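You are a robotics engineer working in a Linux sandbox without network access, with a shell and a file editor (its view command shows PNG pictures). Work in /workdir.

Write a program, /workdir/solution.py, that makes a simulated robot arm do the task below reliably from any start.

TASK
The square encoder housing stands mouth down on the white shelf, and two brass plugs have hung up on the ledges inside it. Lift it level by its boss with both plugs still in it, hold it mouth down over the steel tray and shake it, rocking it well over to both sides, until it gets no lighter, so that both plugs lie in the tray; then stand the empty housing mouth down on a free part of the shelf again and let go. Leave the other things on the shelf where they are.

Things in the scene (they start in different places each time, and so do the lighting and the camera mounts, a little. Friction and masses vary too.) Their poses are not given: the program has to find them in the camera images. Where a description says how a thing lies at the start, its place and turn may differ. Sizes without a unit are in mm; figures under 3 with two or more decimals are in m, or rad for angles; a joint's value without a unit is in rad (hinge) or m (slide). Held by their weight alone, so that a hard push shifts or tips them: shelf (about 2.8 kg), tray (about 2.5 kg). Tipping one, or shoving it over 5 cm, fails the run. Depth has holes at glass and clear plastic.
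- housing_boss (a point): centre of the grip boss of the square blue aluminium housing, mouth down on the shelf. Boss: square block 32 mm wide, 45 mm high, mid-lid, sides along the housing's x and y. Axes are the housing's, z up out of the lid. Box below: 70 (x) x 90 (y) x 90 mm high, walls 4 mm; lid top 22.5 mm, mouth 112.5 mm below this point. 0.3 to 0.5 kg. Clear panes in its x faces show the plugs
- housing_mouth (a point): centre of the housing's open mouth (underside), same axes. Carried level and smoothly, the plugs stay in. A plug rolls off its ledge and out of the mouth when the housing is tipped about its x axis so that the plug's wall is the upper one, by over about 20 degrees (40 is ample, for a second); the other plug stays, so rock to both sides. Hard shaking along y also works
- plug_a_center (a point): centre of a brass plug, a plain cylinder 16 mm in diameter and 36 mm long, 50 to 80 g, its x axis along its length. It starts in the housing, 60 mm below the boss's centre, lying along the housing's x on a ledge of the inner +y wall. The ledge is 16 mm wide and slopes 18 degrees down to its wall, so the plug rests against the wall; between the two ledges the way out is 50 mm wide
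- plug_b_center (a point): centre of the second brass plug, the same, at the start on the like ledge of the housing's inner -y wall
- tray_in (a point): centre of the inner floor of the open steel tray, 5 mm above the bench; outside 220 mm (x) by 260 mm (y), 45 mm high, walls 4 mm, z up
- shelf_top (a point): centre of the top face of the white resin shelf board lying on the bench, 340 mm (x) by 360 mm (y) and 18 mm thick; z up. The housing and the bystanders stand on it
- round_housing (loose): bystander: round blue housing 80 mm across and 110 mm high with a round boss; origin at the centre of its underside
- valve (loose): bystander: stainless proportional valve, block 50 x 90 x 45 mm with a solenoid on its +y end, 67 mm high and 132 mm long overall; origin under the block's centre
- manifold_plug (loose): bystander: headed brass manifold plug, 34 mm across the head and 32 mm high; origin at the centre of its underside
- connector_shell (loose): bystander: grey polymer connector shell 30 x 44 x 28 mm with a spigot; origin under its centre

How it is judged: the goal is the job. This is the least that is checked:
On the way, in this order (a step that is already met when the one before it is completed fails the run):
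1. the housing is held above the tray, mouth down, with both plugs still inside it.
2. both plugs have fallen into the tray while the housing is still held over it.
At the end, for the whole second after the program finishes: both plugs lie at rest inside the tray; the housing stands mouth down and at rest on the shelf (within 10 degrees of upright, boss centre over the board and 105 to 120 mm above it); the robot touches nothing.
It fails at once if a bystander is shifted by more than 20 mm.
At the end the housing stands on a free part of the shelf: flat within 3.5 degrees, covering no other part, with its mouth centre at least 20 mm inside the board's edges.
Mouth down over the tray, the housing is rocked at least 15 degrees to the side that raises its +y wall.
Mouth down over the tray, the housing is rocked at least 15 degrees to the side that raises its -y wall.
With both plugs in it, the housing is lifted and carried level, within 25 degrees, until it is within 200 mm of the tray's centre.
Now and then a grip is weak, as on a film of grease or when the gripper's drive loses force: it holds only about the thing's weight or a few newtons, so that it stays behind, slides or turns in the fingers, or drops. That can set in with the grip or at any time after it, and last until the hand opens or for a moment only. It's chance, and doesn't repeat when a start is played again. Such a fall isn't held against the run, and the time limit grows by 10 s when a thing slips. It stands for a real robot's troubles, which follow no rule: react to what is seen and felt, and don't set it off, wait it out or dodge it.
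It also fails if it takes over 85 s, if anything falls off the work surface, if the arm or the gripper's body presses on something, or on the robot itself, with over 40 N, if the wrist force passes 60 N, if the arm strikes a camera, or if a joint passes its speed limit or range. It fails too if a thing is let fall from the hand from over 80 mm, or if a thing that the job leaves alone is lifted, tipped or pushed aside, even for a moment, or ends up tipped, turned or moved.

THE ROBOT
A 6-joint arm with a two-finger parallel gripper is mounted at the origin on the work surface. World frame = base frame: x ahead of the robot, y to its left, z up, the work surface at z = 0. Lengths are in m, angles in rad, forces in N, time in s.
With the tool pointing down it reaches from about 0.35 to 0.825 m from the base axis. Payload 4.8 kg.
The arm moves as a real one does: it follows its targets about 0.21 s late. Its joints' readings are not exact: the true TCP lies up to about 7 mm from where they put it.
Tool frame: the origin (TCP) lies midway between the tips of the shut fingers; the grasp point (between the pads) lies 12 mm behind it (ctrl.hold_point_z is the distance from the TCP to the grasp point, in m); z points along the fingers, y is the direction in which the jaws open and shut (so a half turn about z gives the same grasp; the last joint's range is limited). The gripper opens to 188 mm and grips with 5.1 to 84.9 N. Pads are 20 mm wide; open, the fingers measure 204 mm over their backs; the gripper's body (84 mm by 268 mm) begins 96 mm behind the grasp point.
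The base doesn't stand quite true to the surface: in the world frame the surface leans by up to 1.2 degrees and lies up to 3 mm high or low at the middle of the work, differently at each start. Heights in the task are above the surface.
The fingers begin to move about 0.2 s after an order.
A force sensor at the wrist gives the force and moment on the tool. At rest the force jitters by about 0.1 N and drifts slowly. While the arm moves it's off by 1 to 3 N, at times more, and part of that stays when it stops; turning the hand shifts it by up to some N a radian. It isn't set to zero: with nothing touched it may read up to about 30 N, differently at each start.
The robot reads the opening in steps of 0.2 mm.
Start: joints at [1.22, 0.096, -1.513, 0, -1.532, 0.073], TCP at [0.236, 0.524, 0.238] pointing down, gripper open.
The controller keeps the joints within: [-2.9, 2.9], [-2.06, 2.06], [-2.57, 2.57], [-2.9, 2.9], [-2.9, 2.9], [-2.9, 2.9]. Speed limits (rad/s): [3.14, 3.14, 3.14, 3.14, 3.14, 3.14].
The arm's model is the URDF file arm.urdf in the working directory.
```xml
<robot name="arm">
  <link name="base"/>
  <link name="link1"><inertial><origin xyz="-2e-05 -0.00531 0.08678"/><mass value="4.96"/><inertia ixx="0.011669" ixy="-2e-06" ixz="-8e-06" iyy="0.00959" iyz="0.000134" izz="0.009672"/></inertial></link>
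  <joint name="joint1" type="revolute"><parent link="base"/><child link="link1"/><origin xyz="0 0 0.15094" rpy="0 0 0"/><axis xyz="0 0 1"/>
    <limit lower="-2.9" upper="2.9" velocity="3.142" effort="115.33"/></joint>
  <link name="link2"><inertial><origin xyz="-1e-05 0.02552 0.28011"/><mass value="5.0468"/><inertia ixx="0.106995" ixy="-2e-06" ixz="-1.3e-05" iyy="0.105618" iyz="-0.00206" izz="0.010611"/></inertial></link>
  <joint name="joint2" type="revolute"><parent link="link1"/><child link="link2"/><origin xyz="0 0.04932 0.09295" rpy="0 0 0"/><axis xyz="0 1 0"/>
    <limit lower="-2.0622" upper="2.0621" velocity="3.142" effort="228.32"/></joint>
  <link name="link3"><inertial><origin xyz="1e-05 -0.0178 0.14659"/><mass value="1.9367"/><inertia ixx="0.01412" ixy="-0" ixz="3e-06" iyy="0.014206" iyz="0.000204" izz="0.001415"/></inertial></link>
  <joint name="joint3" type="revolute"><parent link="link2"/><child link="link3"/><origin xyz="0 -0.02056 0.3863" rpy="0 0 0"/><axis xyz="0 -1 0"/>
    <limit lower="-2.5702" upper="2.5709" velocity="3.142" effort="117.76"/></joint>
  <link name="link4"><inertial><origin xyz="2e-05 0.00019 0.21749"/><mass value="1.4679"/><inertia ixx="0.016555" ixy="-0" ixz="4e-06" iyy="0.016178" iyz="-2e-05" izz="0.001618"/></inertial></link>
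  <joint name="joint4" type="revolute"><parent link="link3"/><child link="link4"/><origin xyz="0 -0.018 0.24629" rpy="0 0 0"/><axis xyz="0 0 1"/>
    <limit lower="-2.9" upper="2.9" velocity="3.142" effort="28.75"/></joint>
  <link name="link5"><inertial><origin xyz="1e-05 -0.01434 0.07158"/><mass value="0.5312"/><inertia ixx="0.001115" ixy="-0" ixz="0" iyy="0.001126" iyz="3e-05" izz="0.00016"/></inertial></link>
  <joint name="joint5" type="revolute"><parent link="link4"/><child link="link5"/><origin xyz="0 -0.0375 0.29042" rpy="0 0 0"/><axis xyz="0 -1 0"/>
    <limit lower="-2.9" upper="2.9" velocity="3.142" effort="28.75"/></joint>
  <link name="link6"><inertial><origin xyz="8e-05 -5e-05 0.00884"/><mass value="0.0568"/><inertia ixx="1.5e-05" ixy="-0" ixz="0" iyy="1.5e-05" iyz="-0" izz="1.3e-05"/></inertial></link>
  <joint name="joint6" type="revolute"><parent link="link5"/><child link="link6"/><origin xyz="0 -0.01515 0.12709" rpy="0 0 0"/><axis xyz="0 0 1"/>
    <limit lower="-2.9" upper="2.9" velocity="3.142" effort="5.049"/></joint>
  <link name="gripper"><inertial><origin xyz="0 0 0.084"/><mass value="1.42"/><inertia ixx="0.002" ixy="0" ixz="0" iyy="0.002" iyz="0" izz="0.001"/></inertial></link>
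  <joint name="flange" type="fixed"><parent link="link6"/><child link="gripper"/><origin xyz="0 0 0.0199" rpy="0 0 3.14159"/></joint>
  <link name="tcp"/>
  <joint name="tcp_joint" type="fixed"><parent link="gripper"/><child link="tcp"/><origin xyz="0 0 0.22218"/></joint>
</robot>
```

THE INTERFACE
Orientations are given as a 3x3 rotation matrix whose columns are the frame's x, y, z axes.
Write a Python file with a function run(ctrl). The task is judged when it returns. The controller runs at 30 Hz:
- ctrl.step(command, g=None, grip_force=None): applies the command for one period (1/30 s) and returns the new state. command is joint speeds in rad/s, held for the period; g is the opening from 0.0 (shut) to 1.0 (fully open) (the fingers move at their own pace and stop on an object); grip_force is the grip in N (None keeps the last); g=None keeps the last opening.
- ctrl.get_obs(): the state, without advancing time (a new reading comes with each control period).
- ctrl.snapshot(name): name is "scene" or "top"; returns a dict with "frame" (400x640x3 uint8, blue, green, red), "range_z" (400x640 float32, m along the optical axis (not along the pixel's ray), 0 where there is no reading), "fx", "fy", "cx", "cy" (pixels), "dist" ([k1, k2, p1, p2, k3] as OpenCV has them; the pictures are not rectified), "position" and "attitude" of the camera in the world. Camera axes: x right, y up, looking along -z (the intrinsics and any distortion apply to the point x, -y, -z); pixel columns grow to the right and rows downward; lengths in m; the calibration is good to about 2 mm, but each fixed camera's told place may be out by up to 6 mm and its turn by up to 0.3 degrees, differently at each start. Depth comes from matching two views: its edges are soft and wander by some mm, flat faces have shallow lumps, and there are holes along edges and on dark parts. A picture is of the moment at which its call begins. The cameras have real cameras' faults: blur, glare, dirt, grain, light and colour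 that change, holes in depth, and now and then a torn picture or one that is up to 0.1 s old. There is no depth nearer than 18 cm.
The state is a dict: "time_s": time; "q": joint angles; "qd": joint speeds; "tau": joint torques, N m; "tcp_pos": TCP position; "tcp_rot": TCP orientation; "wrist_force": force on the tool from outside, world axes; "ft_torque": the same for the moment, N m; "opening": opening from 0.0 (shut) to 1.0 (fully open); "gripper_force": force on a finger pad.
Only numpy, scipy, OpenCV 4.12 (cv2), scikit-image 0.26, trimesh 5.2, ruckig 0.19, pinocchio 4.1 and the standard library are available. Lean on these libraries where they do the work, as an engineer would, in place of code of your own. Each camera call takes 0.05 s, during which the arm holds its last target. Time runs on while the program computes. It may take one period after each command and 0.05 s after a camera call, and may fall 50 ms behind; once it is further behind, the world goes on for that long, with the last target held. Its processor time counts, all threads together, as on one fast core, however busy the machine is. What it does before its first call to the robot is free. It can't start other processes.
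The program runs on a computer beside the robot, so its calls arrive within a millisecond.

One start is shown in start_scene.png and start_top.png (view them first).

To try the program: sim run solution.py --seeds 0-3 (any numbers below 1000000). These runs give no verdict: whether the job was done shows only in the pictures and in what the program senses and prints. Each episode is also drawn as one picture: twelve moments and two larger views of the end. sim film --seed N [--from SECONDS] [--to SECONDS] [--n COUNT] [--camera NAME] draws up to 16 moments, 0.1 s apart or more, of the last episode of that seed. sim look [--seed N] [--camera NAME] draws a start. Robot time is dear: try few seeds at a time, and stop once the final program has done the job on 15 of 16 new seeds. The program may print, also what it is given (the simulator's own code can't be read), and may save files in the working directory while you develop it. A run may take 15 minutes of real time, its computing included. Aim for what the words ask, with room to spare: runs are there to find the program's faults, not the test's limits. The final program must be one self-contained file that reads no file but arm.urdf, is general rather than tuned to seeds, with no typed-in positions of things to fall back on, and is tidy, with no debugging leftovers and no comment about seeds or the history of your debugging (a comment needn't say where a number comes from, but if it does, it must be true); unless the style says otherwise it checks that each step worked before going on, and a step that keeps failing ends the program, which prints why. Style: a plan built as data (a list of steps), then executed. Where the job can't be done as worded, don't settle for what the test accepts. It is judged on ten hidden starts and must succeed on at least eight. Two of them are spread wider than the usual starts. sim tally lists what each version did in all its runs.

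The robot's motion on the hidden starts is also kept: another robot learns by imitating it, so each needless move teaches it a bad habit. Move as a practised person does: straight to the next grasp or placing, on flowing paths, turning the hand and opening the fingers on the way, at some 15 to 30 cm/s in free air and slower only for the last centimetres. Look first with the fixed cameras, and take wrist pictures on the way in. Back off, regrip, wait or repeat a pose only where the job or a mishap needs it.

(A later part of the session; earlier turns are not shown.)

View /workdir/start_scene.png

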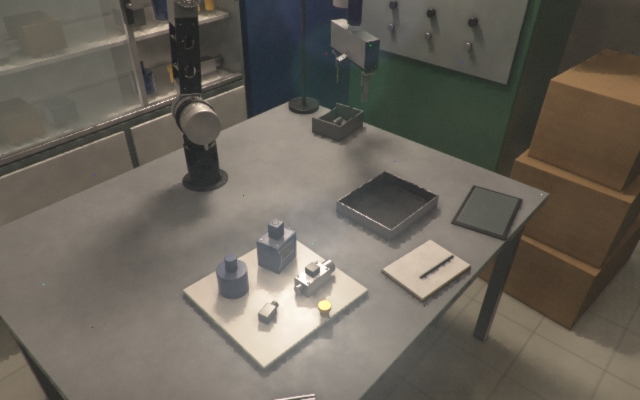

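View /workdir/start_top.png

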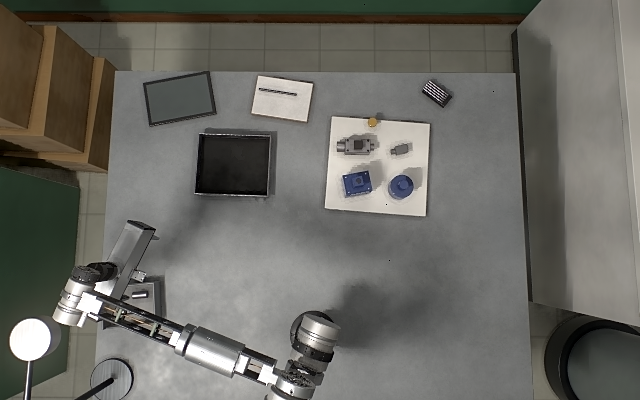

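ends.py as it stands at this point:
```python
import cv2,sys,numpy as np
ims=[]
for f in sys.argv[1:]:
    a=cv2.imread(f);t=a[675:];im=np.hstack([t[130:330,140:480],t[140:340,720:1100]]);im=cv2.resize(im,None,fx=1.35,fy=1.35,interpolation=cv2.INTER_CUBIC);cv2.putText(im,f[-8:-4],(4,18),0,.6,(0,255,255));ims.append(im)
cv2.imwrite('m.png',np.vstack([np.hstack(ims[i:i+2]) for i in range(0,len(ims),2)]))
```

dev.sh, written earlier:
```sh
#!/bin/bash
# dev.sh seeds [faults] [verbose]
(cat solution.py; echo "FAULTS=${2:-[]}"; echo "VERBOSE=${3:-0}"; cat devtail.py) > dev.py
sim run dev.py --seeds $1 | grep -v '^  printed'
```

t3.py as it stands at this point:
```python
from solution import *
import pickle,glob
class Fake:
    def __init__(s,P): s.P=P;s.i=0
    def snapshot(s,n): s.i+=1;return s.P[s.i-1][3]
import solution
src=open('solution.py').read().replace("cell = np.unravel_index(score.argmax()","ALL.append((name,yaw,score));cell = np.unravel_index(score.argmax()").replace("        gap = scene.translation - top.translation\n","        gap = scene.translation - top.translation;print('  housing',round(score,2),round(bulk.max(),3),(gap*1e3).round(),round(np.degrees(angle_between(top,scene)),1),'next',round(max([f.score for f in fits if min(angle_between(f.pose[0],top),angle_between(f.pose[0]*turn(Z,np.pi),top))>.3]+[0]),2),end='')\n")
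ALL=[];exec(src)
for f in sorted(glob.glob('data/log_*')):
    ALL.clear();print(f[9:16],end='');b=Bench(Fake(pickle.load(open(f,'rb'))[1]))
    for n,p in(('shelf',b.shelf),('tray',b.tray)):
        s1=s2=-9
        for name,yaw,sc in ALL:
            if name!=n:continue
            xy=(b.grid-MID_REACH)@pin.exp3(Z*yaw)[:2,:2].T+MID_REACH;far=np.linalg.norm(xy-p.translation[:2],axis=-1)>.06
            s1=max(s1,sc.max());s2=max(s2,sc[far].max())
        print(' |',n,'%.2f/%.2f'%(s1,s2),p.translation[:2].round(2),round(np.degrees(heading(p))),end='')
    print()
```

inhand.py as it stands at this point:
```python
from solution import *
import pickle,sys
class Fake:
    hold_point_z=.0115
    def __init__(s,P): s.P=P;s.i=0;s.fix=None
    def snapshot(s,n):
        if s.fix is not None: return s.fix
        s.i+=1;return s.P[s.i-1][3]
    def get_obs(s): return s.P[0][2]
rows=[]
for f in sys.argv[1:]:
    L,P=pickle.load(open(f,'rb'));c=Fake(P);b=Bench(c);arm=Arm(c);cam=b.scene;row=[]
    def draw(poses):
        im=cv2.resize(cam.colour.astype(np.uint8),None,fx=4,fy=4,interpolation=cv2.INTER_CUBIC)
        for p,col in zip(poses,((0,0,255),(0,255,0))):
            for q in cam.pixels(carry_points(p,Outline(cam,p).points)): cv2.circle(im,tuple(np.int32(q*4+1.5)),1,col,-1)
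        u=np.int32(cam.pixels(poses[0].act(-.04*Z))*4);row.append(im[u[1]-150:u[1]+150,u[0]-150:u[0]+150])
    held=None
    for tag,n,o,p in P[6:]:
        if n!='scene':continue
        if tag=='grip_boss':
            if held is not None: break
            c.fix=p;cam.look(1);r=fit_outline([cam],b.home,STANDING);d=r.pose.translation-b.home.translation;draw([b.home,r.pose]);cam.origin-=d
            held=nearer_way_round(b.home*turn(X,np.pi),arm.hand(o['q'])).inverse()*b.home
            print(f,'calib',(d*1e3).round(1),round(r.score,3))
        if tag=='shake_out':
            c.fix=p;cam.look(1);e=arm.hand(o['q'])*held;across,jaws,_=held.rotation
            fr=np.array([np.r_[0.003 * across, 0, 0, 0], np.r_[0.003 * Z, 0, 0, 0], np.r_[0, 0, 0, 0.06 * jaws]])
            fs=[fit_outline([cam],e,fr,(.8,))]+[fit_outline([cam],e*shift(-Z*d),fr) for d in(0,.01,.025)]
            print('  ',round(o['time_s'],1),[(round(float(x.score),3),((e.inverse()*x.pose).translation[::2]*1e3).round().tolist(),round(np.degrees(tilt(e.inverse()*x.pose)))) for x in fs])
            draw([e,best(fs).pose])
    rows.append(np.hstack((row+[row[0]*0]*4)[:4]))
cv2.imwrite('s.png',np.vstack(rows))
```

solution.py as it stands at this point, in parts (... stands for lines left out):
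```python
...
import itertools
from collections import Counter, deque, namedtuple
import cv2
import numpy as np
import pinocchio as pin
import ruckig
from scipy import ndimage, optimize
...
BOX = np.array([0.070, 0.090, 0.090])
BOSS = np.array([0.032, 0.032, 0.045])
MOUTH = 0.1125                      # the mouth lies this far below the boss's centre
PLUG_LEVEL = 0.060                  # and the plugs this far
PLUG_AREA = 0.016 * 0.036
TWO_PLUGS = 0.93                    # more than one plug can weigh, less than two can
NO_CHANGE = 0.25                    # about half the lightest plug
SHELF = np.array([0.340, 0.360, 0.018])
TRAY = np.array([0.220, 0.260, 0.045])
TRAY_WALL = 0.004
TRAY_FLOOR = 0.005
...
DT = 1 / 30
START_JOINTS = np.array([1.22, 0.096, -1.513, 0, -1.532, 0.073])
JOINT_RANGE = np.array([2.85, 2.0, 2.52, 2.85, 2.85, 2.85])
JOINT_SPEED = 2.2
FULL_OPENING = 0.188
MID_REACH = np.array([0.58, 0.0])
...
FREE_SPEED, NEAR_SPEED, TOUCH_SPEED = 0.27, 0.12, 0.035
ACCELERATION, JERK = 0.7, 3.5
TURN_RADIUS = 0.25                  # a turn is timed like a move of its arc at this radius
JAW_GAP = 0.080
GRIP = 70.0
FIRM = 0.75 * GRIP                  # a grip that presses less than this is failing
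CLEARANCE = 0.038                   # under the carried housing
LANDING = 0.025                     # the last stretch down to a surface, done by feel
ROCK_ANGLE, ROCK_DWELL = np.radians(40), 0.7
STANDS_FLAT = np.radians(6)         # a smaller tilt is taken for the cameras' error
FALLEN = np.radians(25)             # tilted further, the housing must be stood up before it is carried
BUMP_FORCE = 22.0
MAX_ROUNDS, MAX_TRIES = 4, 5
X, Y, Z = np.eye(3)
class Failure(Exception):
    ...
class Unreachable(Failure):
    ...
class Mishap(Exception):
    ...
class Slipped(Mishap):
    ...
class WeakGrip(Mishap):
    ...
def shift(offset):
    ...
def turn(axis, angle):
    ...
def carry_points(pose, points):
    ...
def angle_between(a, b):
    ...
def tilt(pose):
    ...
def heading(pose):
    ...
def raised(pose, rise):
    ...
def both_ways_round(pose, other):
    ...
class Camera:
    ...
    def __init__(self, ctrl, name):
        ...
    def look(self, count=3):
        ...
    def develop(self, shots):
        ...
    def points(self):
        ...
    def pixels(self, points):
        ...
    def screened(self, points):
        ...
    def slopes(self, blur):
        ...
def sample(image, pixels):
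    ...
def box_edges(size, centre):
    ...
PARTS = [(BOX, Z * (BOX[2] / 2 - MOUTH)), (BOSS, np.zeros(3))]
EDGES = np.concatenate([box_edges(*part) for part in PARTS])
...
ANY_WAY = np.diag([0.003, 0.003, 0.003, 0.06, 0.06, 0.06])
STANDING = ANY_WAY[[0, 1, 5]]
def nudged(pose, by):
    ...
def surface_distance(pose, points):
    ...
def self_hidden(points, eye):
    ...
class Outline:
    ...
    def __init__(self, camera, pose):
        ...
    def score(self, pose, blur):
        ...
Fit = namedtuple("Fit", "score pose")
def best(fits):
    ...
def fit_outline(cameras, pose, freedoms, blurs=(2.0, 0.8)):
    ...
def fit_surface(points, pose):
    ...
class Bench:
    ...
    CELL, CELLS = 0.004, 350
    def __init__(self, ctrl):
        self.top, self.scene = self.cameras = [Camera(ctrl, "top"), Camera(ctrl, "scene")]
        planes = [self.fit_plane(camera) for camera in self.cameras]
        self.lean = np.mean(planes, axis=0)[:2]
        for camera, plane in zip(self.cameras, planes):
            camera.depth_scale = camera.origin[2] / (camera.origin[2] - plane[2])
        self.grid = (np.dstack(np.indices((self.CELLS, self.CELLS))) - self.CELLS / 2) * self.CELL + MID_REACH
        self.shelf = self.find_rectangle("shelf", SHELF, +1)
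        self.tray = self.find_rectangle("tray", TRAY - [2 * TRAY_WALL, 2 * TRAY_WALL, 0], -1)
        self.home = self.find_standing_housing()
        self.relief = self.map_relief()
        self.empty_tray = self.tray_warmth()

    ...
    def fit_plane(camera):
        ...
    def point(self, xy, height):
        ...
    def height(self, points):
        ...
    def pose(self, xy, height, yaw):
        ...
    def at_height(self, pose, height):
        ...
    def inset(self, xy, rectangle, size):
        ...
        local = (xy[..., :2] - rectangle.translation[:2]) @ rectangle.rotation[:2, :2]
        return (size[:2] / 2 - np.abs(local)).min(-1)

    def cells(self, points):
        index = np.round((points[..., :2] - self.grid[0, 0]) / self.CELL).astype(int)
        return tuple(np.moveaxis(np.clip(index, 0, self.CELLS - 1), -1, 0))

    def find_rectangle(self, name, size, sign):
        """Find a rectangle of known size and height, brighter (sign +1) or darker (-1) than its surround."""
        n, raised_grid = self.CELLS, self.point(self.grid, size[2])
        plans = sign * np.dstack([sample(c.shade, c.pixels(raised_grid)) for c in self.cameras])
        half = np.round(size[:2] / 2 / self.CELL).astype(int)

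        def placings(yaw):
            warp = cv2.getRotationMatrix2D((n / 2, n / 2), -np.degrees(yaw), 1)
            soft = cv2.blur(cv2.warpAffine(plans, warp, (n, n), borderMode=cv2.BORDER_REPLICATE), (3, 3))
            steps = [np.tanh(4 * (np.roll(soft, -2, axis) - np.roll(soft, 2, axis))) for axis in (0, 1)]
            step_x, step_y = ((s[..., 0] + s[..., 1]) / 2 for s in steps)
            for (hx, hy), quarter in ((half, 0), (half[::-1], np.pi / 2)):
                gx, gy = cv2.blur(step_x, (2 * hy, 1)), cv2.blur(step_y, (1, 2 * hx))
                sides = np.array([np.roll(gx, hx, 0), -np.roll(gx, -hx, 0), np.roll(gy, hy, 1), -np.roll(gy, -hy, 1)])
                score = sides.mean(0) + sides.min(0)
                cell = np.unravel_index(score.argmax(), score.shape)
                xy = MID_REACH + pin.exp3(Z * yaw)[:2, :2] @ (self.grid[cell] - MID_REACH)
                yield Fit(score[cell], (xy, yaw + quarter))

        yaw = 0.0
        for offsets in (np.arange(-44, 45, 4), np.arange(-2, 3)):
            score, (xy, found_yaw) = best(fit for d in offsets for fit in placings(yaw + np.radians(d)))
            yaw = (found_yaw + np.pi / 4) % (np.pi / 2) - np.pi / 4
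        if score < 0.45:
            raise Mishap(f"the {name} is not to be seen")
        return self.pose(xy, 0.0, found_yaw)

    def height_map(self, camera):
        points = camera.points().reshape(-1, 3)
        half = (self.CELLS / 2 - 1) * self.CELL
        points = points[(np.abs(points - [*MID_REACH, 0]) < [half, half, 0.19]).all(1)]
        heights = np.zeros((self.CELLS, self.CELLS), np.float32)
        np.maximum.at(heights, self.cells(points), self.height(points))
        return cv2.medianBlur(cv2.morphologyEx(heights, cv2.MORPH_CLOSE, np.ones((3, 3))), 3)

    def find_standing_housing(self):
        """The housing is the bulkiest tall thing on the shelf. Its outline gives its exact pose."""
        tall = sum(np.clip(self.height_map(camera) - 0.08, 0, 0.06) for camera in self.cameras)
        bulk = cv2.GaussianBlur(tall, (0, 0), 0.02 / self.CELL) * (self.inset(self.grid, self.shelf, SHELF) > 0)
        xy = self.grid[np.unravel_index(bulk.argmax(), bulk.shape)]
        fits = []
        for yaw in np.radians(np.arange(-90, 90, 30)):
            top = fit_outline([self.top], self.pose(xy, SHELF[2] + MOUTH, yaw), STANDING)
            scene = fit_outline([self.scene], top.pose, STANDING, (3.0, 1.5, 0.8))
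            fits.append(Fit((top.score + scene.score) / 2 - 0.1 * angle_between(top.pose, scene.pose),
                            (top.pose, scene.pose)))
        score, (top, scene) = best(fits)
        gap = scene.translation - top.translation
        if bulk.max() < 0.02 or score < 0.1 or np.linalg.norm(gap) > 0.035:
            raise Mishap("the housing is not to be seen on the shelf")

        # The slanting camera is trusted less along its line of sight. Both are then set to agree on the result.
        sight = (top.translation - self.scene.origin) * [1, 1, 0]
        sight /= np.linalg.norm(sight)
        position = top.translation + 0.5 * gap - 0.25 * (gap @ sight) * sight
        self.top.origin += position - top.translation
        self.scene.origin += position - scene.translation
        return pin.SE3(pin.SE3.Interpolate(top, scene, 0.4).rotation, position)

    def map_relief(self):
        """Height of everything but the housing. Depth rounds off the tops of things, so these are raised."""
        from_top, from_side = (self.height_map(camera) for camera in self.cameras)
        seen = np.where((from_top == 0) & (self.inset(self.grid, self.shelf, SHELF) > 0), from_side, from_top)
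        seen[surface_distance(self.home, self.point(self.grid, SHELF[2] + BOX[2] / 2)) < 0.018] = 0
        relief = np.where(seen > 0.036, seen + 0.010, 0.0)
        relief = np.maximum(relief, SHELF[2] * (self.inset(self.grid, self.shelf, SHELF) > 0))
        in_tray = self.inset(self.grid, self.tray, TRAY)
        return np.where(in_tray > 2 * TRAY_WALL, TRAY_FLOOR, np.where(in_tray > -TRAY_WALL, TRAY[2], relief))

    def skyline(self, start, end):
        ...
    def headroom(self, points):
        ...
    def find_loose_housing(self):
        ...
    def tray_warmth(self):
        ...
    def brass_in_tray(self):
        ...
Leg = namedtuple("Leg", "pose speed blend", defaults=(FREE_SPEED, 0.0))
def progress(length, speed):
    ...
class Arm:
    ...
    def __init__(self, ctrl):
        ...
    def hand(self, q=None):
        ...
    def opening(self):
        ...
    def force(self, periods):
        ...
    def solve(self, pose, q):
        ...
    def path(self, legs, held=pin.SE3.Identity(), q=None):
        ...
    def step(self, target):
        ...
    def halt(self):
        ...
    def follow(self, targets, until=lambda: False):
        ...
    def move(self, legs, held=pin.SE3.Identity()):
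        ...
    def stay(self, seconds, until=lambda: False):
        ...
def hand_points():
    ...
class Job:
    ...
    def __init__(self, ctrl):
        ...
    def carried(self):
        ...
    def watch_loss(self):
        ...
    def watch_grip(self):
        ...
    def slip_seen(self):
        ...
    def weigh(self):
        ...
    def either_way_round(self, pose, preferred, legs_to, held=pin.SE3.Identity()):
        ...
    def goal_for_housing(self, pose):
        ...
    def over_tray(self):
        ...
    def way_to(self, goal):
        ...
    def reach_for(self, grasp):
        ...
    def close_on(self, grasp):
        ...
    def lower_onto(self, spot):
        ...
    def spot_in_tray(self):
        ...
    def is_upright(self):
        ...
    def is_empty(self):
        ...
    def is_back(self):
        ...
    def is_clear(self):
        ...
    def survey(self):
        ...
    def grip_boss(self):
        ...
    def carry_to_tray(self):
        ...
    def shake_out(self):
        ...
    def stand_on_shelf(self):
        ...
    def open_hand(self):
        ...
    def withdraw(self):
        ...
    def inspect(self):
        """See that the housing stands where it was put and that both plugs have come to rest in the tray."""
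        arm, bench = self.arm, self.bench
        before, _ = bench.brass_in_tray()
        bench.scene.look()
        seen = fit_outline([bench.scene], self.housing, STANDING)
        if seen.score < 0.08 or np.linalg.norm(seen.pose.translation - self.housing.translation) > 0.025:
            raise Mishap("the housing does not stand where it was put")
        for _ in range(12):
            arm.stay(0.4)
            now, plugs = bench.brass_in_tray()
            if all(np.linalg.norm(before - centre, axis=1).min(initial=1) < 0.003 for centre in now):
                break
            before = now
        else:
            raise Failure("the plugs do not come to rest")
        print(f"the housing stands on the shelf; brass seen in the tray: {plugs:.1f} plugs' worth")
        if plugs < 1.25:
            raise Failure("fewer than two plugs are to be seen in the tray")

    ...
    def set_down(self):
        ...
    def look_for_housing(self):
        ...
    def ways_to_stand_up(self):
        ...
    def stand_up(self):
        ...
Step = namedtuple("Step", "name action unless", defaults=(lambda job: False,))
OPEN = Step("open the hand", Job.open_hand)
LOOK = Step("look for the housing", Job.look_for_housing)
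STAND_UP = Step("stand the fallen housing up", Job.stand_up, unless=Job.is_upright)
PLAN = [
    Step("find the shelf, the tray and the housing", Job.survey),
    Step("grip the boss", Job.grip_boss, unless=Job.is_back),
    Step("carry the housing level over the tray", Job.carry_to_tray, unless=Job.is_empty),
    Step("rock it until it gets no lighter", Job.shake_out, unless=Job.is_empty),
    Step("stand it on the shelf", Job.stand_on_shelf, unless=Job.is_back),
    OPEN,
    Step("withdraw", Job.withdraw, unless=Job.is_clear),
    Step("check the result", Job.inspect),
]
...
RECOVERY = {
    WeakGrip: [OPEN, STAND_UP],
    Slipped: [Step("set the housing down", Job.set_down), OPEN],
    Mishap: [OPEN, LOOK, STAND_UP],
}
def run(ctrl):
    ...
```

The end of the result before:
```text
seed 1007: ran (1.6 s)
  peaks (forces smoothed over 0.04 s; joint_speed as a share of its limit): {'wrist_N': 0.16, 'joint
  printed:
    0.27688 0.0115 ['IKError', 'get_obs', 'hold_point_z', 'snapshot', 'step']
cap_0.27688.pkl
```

```bash
cd /workdir; cat > t9.py <<'E'
import pickle,sys
src=open('solution.py').read().replace("        if score < 0.45","        print(name,score,xy,found_yaw)\n        if score < 0.45")
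exec(src)
class Fake:
    def __init__(s,d): s.d=d;s.i=0
    def snapshot(s,n): s.i+=1;return s.d[n][s.i%3]
d=pickle.load(open('data/cap_0.27688.pkl','rb'));b=Bench(Fake(d));print(b.home.translation,b.lean)
cv2.imwrite('m.png',np.vstack([np.hstack([s['frame'] for s in d[n]]) for n in('top','scene')]))
E
python t9.py
```

View /workdir/m.png

```text
shelf 1.5561652 [ 0.52498206 -0.28551187] -0.052359877559829876
tray 0.8337301 [ 0.51717627 -0.29714168] 0.017453292519943295
[ 0.57873832 -0.36474242  0.13369173] [ 0.00915197 -0.00873652]
```

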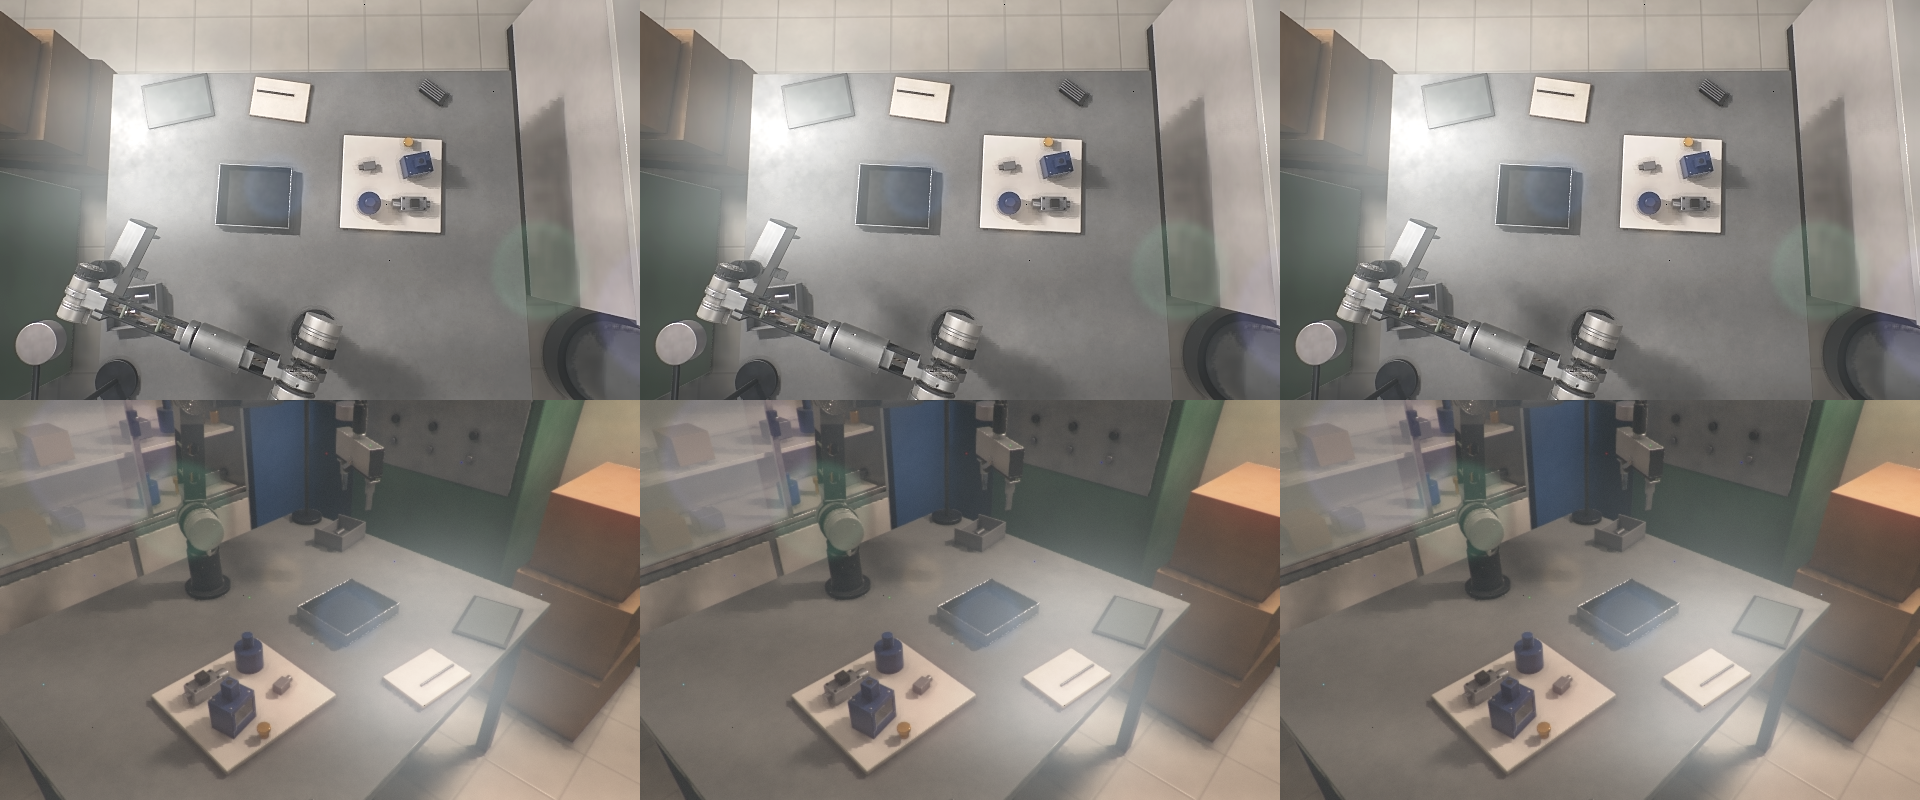

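```bash
cd /workdir; python - <<'E'
s=open('solution.py').read()
def rep(a,b):
    global s
    assert s.count(a)==1,(s.count(a),a)
    s=s.replace(a,b)
def between(a,b,new):
    global s
    i=s.index(a);j=s.index(b,i);s=s[:i]+new+s[j:]
between('        self.shelf = self.find_rectangle','        self.home =','''        self.heights = [self.height_map(camera) for camera in self.cameras]
        self.shelf = self.find_shelf()
        self.tray = self.find_tray()
''')
between("    def find_rectangle","    def height_map",'''    def find_rectangle(self, size, sign, merit, ridge=0.0):
        """Search all places and turns for a rectangle, brighter (sign +1) or darker (-1) than its surround.

        The map `merit` counts for or against a centre, the map `ridge` for a side that runs along it.
        """
        n, raised_grid = self.CELLS, self.point(self.grid, size[2])
        plans = [cv2.blur(sign * sample(c.shade, c.pixels(raised_grid)), (3, 3)) for c in self.cameras]
        reach = np.linalg.norm(self.grid, axis=-1)
        merit = np.where((reach > 0.28) & (reach < 0.85) & (self.grid[..., 0] > 0.2), merit, -9)
        maps = np.dstack([*plans, merit, np.broadcast_to(ridge, (n, n))]).astype(np.float32)
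        half = np.round(size[:2] / 2 / self.CELL).astype(int)

        def placings(yaw):
            warp = cv2.getRotationMatrix2D((n / 2, n / 2), -np.degrees(yaw), 1)
            *shades, centre, line = cv2.split(cv2.warpAffine(maps, warp, (n, n), borderMode=cv2.BORDER_REPLICATE))
            steps = [sum(np.tanh(8 * (np.roll(s, -2, axis) - np.roll(s, 2, axis))) for s in shades) / 2
                     for axis in (0, 1)]
            for (hx, hy), quarter in ((half, 0), (half[::-1], np.pi / 2)):
                sides = np.array([np.roll(cv2.blur(line + way * steps[axis], window), way * offset, axis)
                                  for axis, offset, window in ((0, hx, (2 * hy, 1)), (1, hy, (1, 2 * hx)))
                                  for way in (1, -1)])
                score = centre + sides.mean(0) + 0.5 * sides.min(0)
                cell = np.unravel_index(score.argmax(), score.shape)
                xy = MID_REACH + pin.exp3(Z * yaw)[:2, :2] @ (self.grid[cell] - MID_REACH)
                yield Fit(score[cell], self.pose(xy, 0.0, yaw + quarter))

        yaw = 0.0
        for offsets in (np.arange(-44, 45, 4), np.arange(-2, 3)):
            found = best(fit for offset in offsets for fit in placings(yaw + np.radians(offset)))
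            yaw = (heading(found.pose) + np.pi / 4) % (np.pi / 2) - np.pi / 4
        return found

    def find_shelf(self):
        """A white board, raised above the bench."""
        window = (round(SHELF[0] / self.CELL),) * 2
        raised_share = cv2.blur(np.clip(np.maximum(*self.heights) / SHELF[2], 0, 1), window)
        score, pose = self.find_rectangle(SHELF, +1, merit=2 * raised_share - 1)
        if score < 0.8:
            raise Mishap("the shelf is not to be seen")
        return pose

    def find_tray(self):
        """A dark hollow beside the shelf, whose rim shows in the depth as a ridge."""
        low = np.clip(sum(self.heights) / 2, 0, TRAY[2])
        ridge = np.tanh((cv2.GaussianBlur(low, (0, 0), 1.5) - cv2.GaussianBlur(low, (0, 0), 8)) / 0.008)
        on_shelf = self.inset(self.grid, self.shelf, SHELF) > -0.08
        score, pose = self.find_rectangle(TRAY - [2 * TRAY_WALL, 2 * TRAY_WALL, 0], -1, -9.0 * on_shelf, ridge)
        if score < 0.9:
            raise Mishap("the tray is not to be seen")
        return pose

''')
rep("sum(np.clip(self.height_map(camera) - 0.08, 0, 0.06) for camera in self.cameras)","sum(np.clip(heights - 0.08, 0, 0.06) for heights in self.heights)")
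rep("from_top, from_side = (self.height_map(camera) for camera in self.cameras)","from_top, from_side = self.heights")
open('solution.py','w').write(s)
E
cat > t3.py <<'E'
import pickle,glob,sys,copy
from multiprocessing import Pool
src=open('solution.py').read().replace("cell = np.unravel_index(score.argmax()","ALL.append((sign,yaw,score));cell = np.unravel_index(score.argmax()").replace("        gap = scene.translation - top.translation\n","        gap = scene.translation - top.translation;self.dbg=(score,bulk.max(),np.linalg.norm(gap))\n")
ALL=[];exec(src)
class Fake:
    def __init__(s,d): s.d=d;s.i=0
    def snapshot(s,n): s.i+=1;return s.d[n][s.i%3]
def margins(b):
    out=''
    for n,p in((1,b.shelf),(-1,b.tray)):
        s1=s2=-9
        for name,yaw,sc in ALL:
            if name!=n:continue
            xy=(b.grid-MID_REACH)@pin.exp3(Z*yaw)[:2,:2].T+MID_REACH;far=np.linalg.norm(xy-p.translation[:2],axis=-1)>.05
            s1=max(s1,sc.max());s2=max(s2,sc[far].max())
        out+=' %.2f/%.2f'%(s1,s2)
    return out+' h %.2f %.3f %.3f'%b.dbg
def one(f):
    d=pickle.load(open(f,'rb'))
    if 'log' in f: d={n:[p[3] for p in d[1][:6] if p[1]==n] for n in('top','scene')}
    ALL.clear();b=Bench(Fake(d));out=f[5:16]+margins(b)
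    e=copy.deepcopy(d);rng=np.random.default_rng(0)
    for cam in b.cameras:
        v,u=np.indices((400,640));a=0
        for p in(b.tray,b.home):
            c=cam.pixels(p.translation)+rng.normal(0,20,2);a=np.maximum(a,.6*np.exp(-((u-c[0])**2+(v-c[1])**2)/2/55**2))
        for s in e[cam.name]: s['frame']=np.uint8(np.clip(s['frame']*(1-a[...,None])+255*a[...,None]+rng.normal(0,2,(400,640,3)),0,255))
    ALL.clear()
    try:
        c=Bench(Fake(e));out+=' || flare'+margins(c)+' d '+str([round(np.linalg.norm(x.translation-y.translation)*1e3) for x,y in((b.shelf,c.shelf),(b.tray,c.tray),(b.home,c.home))])+' %.0f'%np.degrees(min(angle_between(b.home,x) for x in both_ways_round(c.home,b.home)))
    except Mishap as m: out+=' || '+str(m)
    return out+' '+str(b.tray.translation[:2].round(2))
with Pool(4) as P: print('\n'.join(P.map(one,sorted(glob.glob('data/log_*'))+['data/cap_0.27688.pkl','data/cap_0.28772.pkl','data/cap_0.29907.pkl','data/cap_0.27477.pkl'])))
E
OMP_NUM_THREADS=1 python t3.py
```

```text
log_0.24992 2.06/1.09 2.44/0.74 h 0.26 0.071 0.009 || flare 2.04/1.13 1.83/0.58 h 0.13 0.071 0.010 d [0, 4, 1] 2 [0.44 0.25]
log_0.25777 2.09/1.11 2.55/0.79 h 0.30 0.073 0.010 || flare 2.01/1.09 2.19/0.52 h 0.15 0.073 0.010 d [4, 3, 0] 0 [0.47 0.13]
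log_0.25874 2.04/1.08 2.68/0.69 h 0.28 0.074 0.002 || flare 1.99/1.05 2.30/0.62 h 0.13 0.074 0.002 d [0, 4, 0] 0 [0.61 0.11]
log_0.26068 1.84/1.05 2.62/0.84 h 0.25 0.068 0.003 || flare 1.72/1.01 2.20/0.50 h 0.13 0.068 0.003 d [0, 4, 0] 1 [0.5 0.2]
log_0.26269 1.78/0.92 2.68/0.65 h 0.25 0.069 0.013 || flare 1.61/0.90 2.42/0.52 h 0.11 0.069 0.011 d [0, 0, 1] 0 [ 0.48 -0.34]
log_0.26595 2.00/1.07 2.50/0.69 h 0.30 0.076 0.011 || flare 1.94/1.07 2.04/0.52 h 0.14 0.076 0.011 d [4, 3, 0] 0 [0.55 0.33]
log_0.26953 2.37/1.10 2.25/0.74 h 0.31 0.076 0.011 || flare 2.27/1.14 1.91/0.57 h 0.14 0.076 0.011 d [0, 4, 0] 0 [0.58 0.3 ]
log_0.27065 2.21/1.35 2.62/0.73 h 0.27 0.066 0.007 || flare 2.09/1.25 2.20/0.51 h 0.12 0.066 0.008 d [0, 4, 0] 0 [ 0.52 -0.16]
log_0.27980 2.23/1.09 2.46/0.62 h 0.28 0.073 0.011 || flare 2.04/1.07 2.10/0.51 h 0.13 0.073 0.011 d [4, 0, 0] 1 [ 0.66 -0.26]
log_0.28021 2.27/1.17 2.51/0.72 h 0.29 0.073 0.003 || flare 2.15/1.13 2.22/0.50 h 0.14 0.073 0.003 d [4, 1, 0] 0 [0.55 0.17]
log_0.28081 2.13/1.12 2.58/0.75 h 0.28 0.079 0.008 || flare 1.98/1.09 2.08/0.65 h 0.13 0.079 0.008 d [0, 0, 0] 0 [0.57 0.12]
log_0.28178 2.11/1.29 2.44/0.71 h 0.32 0.071 0.002 || flare 2.10/1.27 2.09/0.53 h 0.14 0.071 0.002 d [0, 3, 0] 0 [ 0.63 -0.2 ]
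log_0.28304 2.15/1.10 2.26/0.71 h 0.29 0.070 0.013 || flare 2.06/1.06 1.79/0.69 h 0.14 0.070 0.013 d [0, 3, 0] 0 [0.53 0.15]
log_0.28596 2.08/1.19 2.34/0.84 h 0.22 0.074 0.015 || flare 1.95/1.21 1.84/0.64 h 0.11 0.074 0.015 d [0, 3, 0] 0 [0.61 0.29]
log_0.28833 2.22/1.06 2.53/0.72 h 0.28 0.076 0.006 || flare 2.20/1.13 2.15/0.51 h 0.13 0.076 0.005 d [0, 1, 0] 0 [0.57 0.26]
log_0.29161 2.25/1.15 2.51/0.71 h 0.28 0.072 0.011 || flare 2.16/1.16 2.32/0.63 h 0.13 0.072 0.011 d [0, 3, 0] 0 [ 0.5  -0.18]
log_0.29980 1.84/1.24 2.61/0.80 h 0.29 0.063 0.015 || flare 1.77/1.18 2.14/0.54 h 0.13 0.063 0.015 d [0, 1, 0] 0 [ 0.53 -0.19]
log_0.30394 2.04/1.02 2.40/0.65 h 0.28 0.071 0.012 || flare 1.86/0.99 2.03/0.65 h 0.14 0.071 0.011 d [0, 0, 0] 0 [0.57 0.16]
log_0.30446 1.99/1.10 2.68/0.69 h 0.24 0.069 0.014 || flare 1.87/1.08 2.20/0.48 h 0.11 0.069 0.014 d [4, 2, 0] 0 [ 0.47 -0.33]
log_0.31201 2.07/1.00 2.70/0.73 h 0.31 0.066 0.012 || flare 1.95/0.96 2.28/0.68 h 0.12 0.066 0.011 d [0, 0, 0] 0 [ 0.67 -0.2 ]
log_0.31390 1.88/1.04 2.70/0.81 h 0.34 0.059 0.019 || flare 1.78/1.05 2.20/0.75 h 0.15 0.059 0.019 d [0, 1, 0] 0 [ 0.62 -0.29]
log_0.32463 2.07/1.05 2.59/0.66 h 0.30 0.074 0.006 || flare 2.04/1.15 2.26/0.42 h 0.14 0.074 0.007 d [2, 0, 0] 0 [0.62 0.3 ]
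log_0.33073 2.20/0.98 2.66/0.67 h 0.28 0.077 0.006 || flare 2.09/0.99 2.35/0.48 h 0.12 0.077 0.006 d [4, 1, 0] 0 [ 0.56 -0.28]
log_0.33199 2.07/1.07 2.41/0.63 h 0.33 0.068 0.005 || flare 2.02/1.00 2.20/0.59 h 0.15 0.068 0.005 d [0, 5, 0] 1 [ 0.5  -0.24]
log_0.33294 1.88/1.05 2.24/0.70 h 0.24 0.060 0.013 || the housing is not to be seen on the shelf [ 0.59 -0.31]
cap_0.27688 2.29/1.15 2.15/0.62 h 0.24 0.077 0.008 || flare 2.18/1.18 1.57/0.54 h 0.11 0.077 0.008 d [0, 4, 0] 0 [0.48 0.21]
cap_0.28772 1.81/1.10 2.01/0.65 h 0.20 0.069 0.022 || the housing is not to be seen on the shelf [ 0.48 -0.18]
cap_0.29907 1.96/1.09 2.35/0.72 h 0.28 0.058 0.014 || flare 1.80/1.02 1.74/0.66 h 0.13 0.058 0.014 d [0, 7, 0] 0 [0.54 0.3 ]
cap_0.27477 2.15/1.02 2.34/0.71 h 0.30 0.064 0.009 || flare 2.01/1.06 1.93/0.50 h 0.13 0.064 0.010 d [0, 0, 0] 0 [ 0.55 -0.29]
```

```bash
cd /workdir; python - <<'E'
s=open('solution.py').read()
def rep(a,b):
    global s
    assert s.count(a)==1,(s.count(a),a)
    s=s.replace(a,b)
rep("score < 0.1 or","score < 0.05 or")
rep("if score < 0.8:","if score < 1.2:")
rep("if score < 0.9:","if score < 1.0:")
rep('''        self.relief = self.map_relief()
''','''        self.clarity = Outline(self.scene, self.home).score(self.home, 0.8)
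        self.relief = self.map_relief()
''')
rep('''        if seen.score < 0.08 or np.linalg.norm(seen.pose.translation - self.housing.translation) > 0.025:
''','''        astray = np.linalg.norm(seen.pose.translation - self.housing.translation)
        if seen.score < 0.45 * bench.clarity or astray > 0.025:
''')
open('solution.py','w').write(s)
E
OMP_NUM_THREADS=1 python t3.py | grep -E '33294|28772'; awk 'length>120' solution.py; sim run solution.py --seeds 1007 | grep -v '^  printed'; sim run solution.py --seeds 2000-2006 | grep -v '^  printed'; python ends.py $(ls -t pics/film_*_1007.png | head -1) pics/film_*_200?.png
```

View /workdir/m.png

```text
log_0.33294 1.88/1.05 2.24/0.70 h 0.24 0.060 0.013 || flare 1.83/1.13 1.52/0.42 h 0.09 0.060 0.013 d [5, 4, 0] 1 [ 0.59 -0.31]
cap_0.28772 1.81/1.10 2.01/0.65 h 0.20 0.069 0.022 || flare 1.71/0.99 1.62/0.43 h 0.09 0.069 0.022 d [0, 9, 0] 0 [ 0.48 -0.18]
seed 1007: ran (25.03 s, 1.2 s of it while the program computed)
  peaks (forces smoothed over 0.04 s; joint_speed as a share of its limit): {'wrist_N': 7.65, 'joint_speed': 0.34}
    rocked the housing from 5.86 N down to 4.69 N
    the housing stands on the shelf; brass seen in the tray: 2.0 plugs' worth
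    done
seed 1007 drawn, picture: /workdir/pics/film_50_1007.png
1 run
seed 2000: ran (22.86 s, 0.72 s of it while the program computed)
  peaks (forces smoothed over 0.04 s; joint_speed as a share of its limit): {'wrist_N': 11.3, 'joint_speed': 0.34}
    rocked the housing from 5.97 N down to 4.56 N
    the housing stands on the shelf; brass seen in the tray: 2.2 plugs' worth
    done
seed 2001: ran (24.42 s, 0.85 s of it while the program computed)
  peaks (forces smoothed over 0.04 s; joint_speed as a share of its limit): {'wrist_N': 9.97, 'joint_speed': 0.34}
    rocked the housing from 5.98 N down to 4.52 N
    the housing stands on the shelf; brass seen in the tray: 1.9 plugs' worth
    done
seed 2002: ran (21.77 s, 0.74 s of it while the program computed)
  peaks (forces smoothed over 0.04 s; joint_speed as a share of its limit): {'wrist_N': 14.66, 'joint_speed': 0.34}
    rocked the housing from 5.21 N down to 4.03 N
    the housing stands on the shelf; brass seen in the tray: 1.6 plugs' worth
    done
seed 2003: ran (30.43 s, 0.58 s of it while the program computed)
  peaks (forces smoothed over 0.04 s; joint_speed as a share of its limit): {'wrist_N': 12.78, 'joint_speed': 0.34}
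    rocked the housing from 5.33 N down to 4.59 N
    the housing stands on the shelf; brass seen in the tray: 2.2 plugs' worth
    done
seed 2004: ran (30.62 s, 0.49 s of it while the program computed)
  peaks (forces smoothed over 0.04 s; joint_speed as a share of its limit): {'wrist_N': 9.67, 'joint_speed': 0.34}
    rock it until it gets no lighter: the housing has moved in the fingers
    rocked the housing from 6.36 N down to 5.09 N
    the housing stands on the shelf; brass seen in the tray: 1.8 plugs' worth
    done
seed 2005: ran (21.98 s, 0.62 s of it while the program computed)
  peaks (forces smoothed over 0.04 s; joint_speed as a share of its limit): {'wrist_N': 10.57, 'joint_speed': 0.35}
    rocked the housing from 4.93 N down to 3.66 N
    the housing stands on the shelf; brass seen in the tray: 2.3 plugs' worth
    done
seed 2006: ran (21.97 s, 0.68 s of it while the program computed)
  peaks (forces smoothed over 0.04 s; joint_speed as a share of its limit): {'wrist_N': 12.22, 'joint_speed': 0.35}
    rocked the housing from 5.55 N down to 4.34 N
    the housing stands on the shelf; brass seen in the tray: 2.0 plugs' worth
    done
seed 2000 drawn, picture: /workdir/pics/film_57_2000.png
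seed 2001 drawn, picture: /workdir/pics/film_57_2001.png
seed 2002 drawn, picture: /workdir/pics/film_57_2002.png
seed 2003 drawn, picture: /workdir/pics/film_57_2003.png
seed 2004 drawn, picture: /workdir/pics/film_57_2004.png
seed 2005 drawn, picture: /workdir/pics/film_57_2005.png
seed 2006 drawn, picture: /workdir/pics/film_57_2006.png
7 run
```

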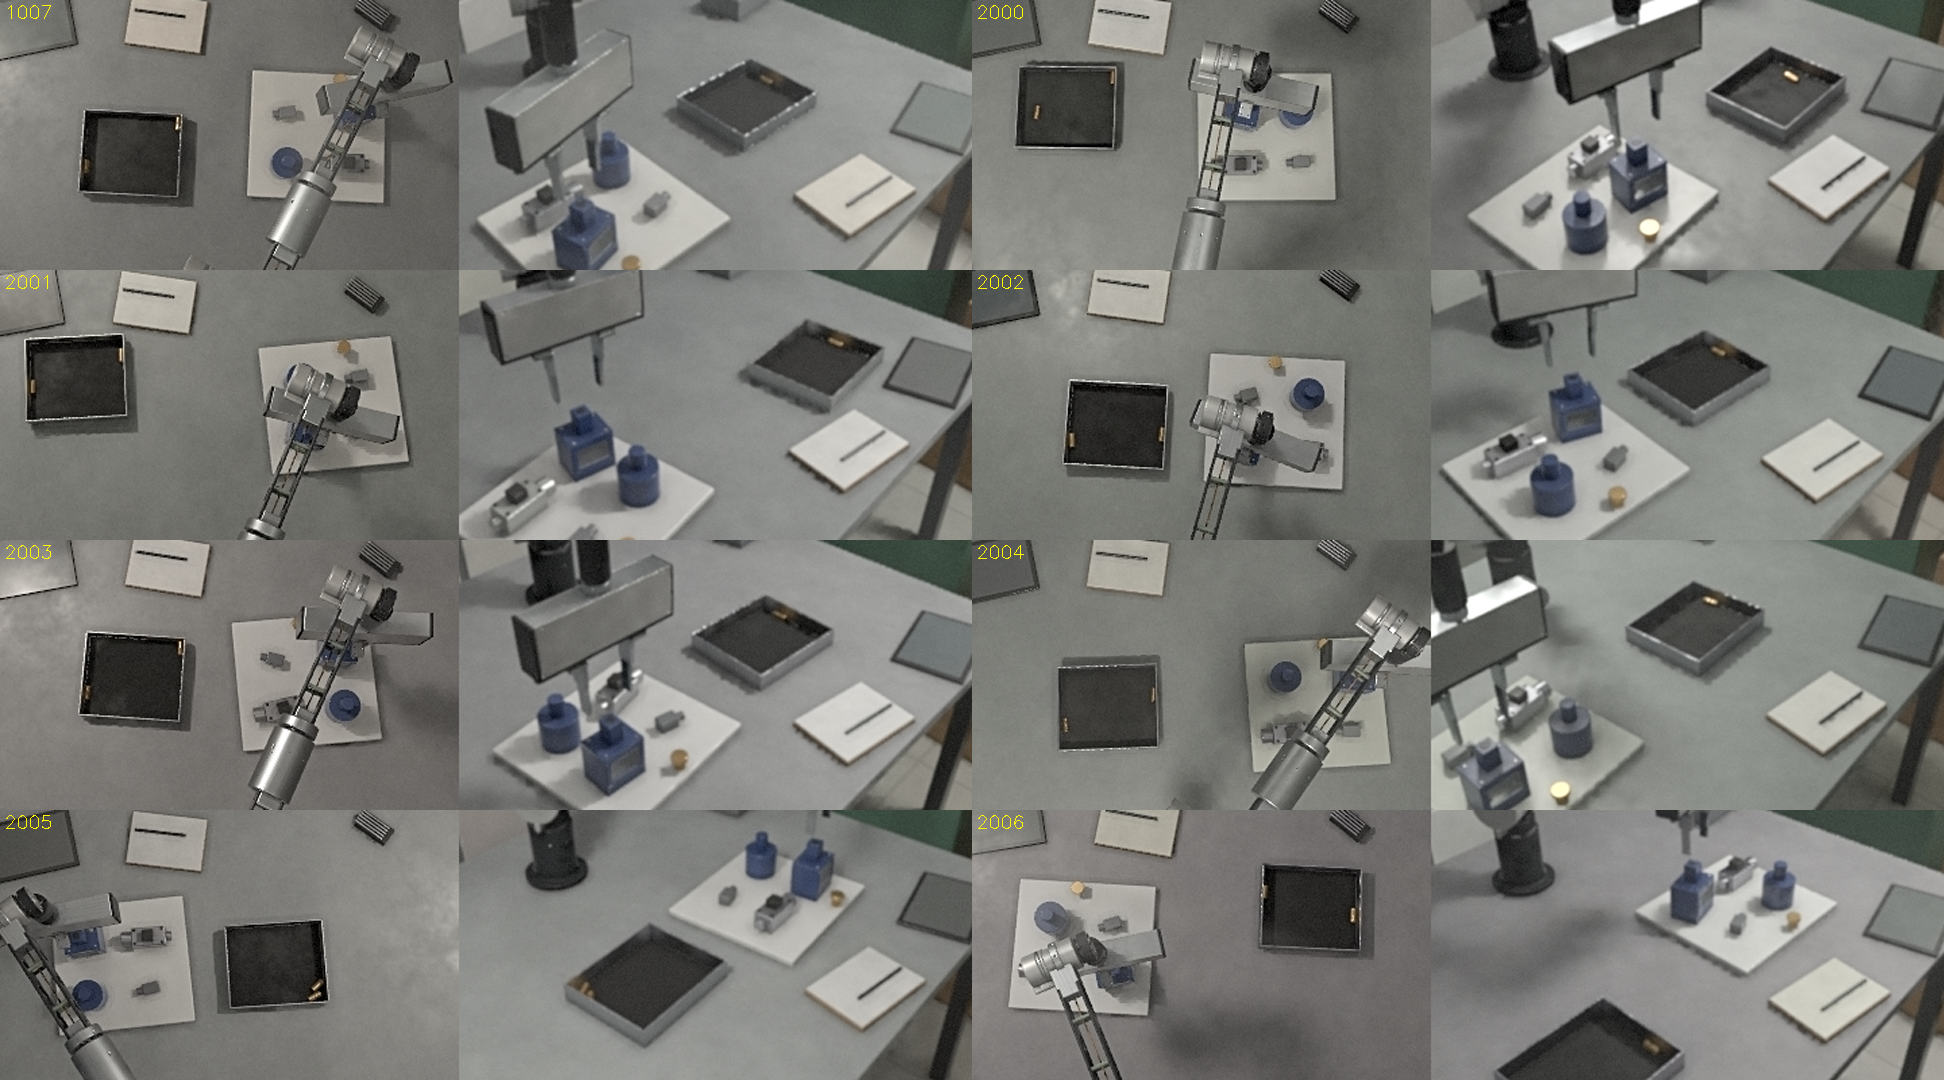

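```bash
cd /workdir; ./dev.sh 2004 [] 0; python - <<'E'
s=open('inhand.py').read()
s=s.replace("nearer_way_round(b.home*turn(X,np.pi),arm.hand(o['q']))","both_ways_round(b.home*turn(X,np.pi),arm.hand(o['q']))[0]")
s=s.replace("fr=np.array([np.r_[0.003 * across, 0, 0, 0]","sw=np.cross(Z,e.actInv(cam.origin));fr=np.array([np.r_[0.003 * sw/np.linalg.norm(sw), 0, 0, 0]").replace("fr,(.8,))]","fr,(1.5,.8))]").replace("in(0,.01,.025)","in(.012,.026)").replace("translation[::2]","translation")
open('inhand.py','w').write(s)
E
python inhand.py $(ls -t data/log_*) | cut -c1-130 | awk '/calib/{n=0;printf "\n%s",$0;next}{if(n++<1)printf " %s",$0}'; python inhand.py $(ls -t data/log_* | head -1)
```

View /workdir/s.png

```text
seed 2004: ran (25.99 s, 0.82 s of it while the program computed)
  peaks (forces smoothed over 0.04 s; joint_speed as a share of its limit): {'wrist_N': 8.14, 'joint_speed': 0.34}
    rocked the housing from 6.15 N down to 4.98 N
    the housing stands on the shelf; brass seen in the tray: 1.9 plugs' worth
    done
    id 0.31257
seed 2004 drawn, picture: /workdir/pics/film_58_2004.png
1 run

data/log_0.31257.pkl calib [-1.2 -2.6  0. ] 0.251    11.1 [(0.275, [2.0, 1.0, -8.0], 3), (0.274, [2.0, 0.0, -8.0], 2), (0.274, [2.0, 1.0, -8.0], 2)]
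data/log_0.28178.pkl calib [-0.9  4.4  0. ] 0.298    7.5 [(0.243, [-2.0, -4.0, 3.0], 2), (0.23, [1.0, 2.0, -11.0], 8), (0.23, [1.0, 2.0, -11.0], 8)]
data/log_0.25777.pkl calib [-0.7 -7.9 -0.1] 0.266    10.2 [(0.266, [3.0, 2.0, -2.0], 3), (0.265, [3.0, 2.0, -2.0], 3), (0.265, [3.0, 2.0, -2.0], 3)]
data/log_0.31201.pkl calib [ 0.  -0.2  0. ] 0.296
data/log_0.30446.pkl calib [-1.4 -3.4  0. ] 0.181    10.7 [(0.215, [0.0, -2.0, 2.0], 3), (0.215, [0.0, -2.0, 2.0], 3), (0.199, [0.0, -3.0, -9.0], 10)]
data/log_0.26953.pkl calib [-2.5  2.2  0. ] 0.255    11.3 [(0.285, [4.0, 0.0, -5.0], 0), (0.285, [4.0, 0.0, -5.0], 0), (0.285, [4.0, 0.0, -5.0], 0)]
data/log_0.28081.pkl calib [-1.6 -5.8  0.1] 0.243    10.2 [(0.244, [-1.0, -0.0, -4.0], 2), (0.244, [-1.0, -0.0, -4.0], 2), (0.244, [-1.0, -0.0, -4.0], 2)]
data/log_0.33294.pkl calib [-2.4  5.8  0. ] 0.176    8.2 [(0.152, [-1.0, -4.0, -1.0], 1), (0.153, [-1.0, -4.0, -1.0], 1), (0.153, [-1.0, -4.0, -1.0], 1)]
data/log_0.28833.pkl calib [-1.6 -3.8  0. ] 0.245    8.8 [(0.266, [3.0, 0.0, -2.0], 2), (0.265, [3.0, 0.0, -2.0], 2), (0.265, [3.0, 0.0, -2.0], 2)]
data/log_0.27980.pkl calib [-0.9  0.2 -0. ] 0.267    8.6 [(0.242, [-3.0, -7.0, -2.0], 1), (0.242, [-3.0, -7.0, -1.0], 1), (0.242, [-3.0, -7.0, -1.0], 1)]
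data/log_0.28304.pkl calib [-0.5  0.5  0. ] 0.275
data/log_0.26068.pkl calib [-0.4 -0.2 -0. ] 0.266
data/log_0.29980.pkl calib [0.8 3.6 0.1] 0.276
data/log_0.28596.pkl calib [-2.4 -5.3  0. ] 0.136
data/log_0.27065.pkl calib [-0.8  0.8  0. ] 0.23    7.2 [(0.188, [-1.0, -1.0, -1.0], 2), (0.188, [-0.0, -1.0, -1.0], 2), (0.173, [2.0, 5.0, -14.0], 12)]
data/log_0.32463.pkl calib [-1.3 -0.2  0. ] 0.282    9.6 [(0.278, [1.0, 0.0, -4.0], 1), (0.278, [1.0, 0.0, -4.0], 1), (0.278, [1.0, 0.0, -4.0], 1)]
data/log_0.26595.pkl calib [-0.5  0.1 -0. ] 0.226    8.8 [(0.223, [-1.0, -0.0, -7.0], 0), (0.215, [-1.0, -0.0, -5.0], 0), (0.216, [-1.0, -0.0, -4.0], 0)]
data/log_0.33073.pkl calib [-0.3  0.4  0. ] 0.273    8.2 [(0.248, [-0.0, -2.0, 4.0], 1), (0.248, [-1.0, -2.0, 4.0], 1), (0.209, [-0.0, 2.0, -19.0], 14)]
data/log_0.26269.pkl calib [-0.4 -3.1  0. ] 0.272    7.9 [(0.254, [0.0, -5.0, -3.0], 2), (0.254, [0.0, -5.0, -3.0], 2), (0.239, [1.0, -6.0, -12.0], 8)]
data/log_0.31390.pkl calib [-2.3  2.3  0. ] 0.289    8.4 [(0.286, [-1.0, -3.0, 6.0], 3), (0.27, [-0.0, -2.0, -2.0], 8), (0.285, [-1.0, -3.0, 6.0], 3)]
data/log_0.30394.pkl calib [-0.5 -0.8  0. ] 0.283    8.8 [(0.294, [0.0, 0.0, 1.0], 1), (0.294, [0.0, 0.0, 0.0], 1), (0.294, [0.0, 0.0, 0.0], 1)]
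data/log_0.24992.pkl calib [-1.4 -3.7 -0.1] 0.225    8.9 [(0.213, [4.0, 0.0, 2.0], 0), (0.213, [4.0, 0.0, 2.0], 1), (0.213, [4.0, 0.0, 2.0], 0)]
data/log_0.33199.pkl calib [-1.  -0.8  0. ] 0.271    8.2 [(0.203, [-1.0, -5.0, 0.0], 1), (0.204, [-1.0, -5.0, 0.0], 1), (0.173, [-0.0, -3.0, -11.0], 10)]
data/log_0.29161.pkl calib [-1.1 -1.4  0. ] 0.262    7.6 [(0.255, [-2.0, -5.0, -1.0], 0), (0.255, [-2.0, -5.0, -1.0], 0), (0.255, [-2.0, -5.0, -1.0], 0)]
data/log_0.28021.pkl calib [-2.4 -6.2 -0.1] 0.277    9.7 [(0.254, [4.0, 1.0, 0.0], 0), (0.254, [4.0, 1.0, 0.0], 0), (0.254, [4.0, 1.0, 0.0], 0)]
data/log_0.25874.pkl calib [-0.8 -4.7 -0. ] 0.264    8.6 [(0.267, [-3.0, -1.0, -4.0], 2), (0.267, [-3.0, -1.0, -4.0], 2), (0.267, [-3.0, -1.0, -4.0], 2)]data/log_0.31257.pkl calib [-1.2 -2.6  0. ] 0.251
   11.1 [(0.275, [2.0, 1.0, -8.0], 3), (0.274, [2.0, 0.0, -8.0], 2), (0.274, [2.0, 1.0, -8.0], 2)]
   17.7 [(0.274, [3.0, 1.0, -8.0], 1), (0.273, [3.0, 1.0, -8.0], 1), (0.273, [3.0, 1.0, -8.0], 1)]
```

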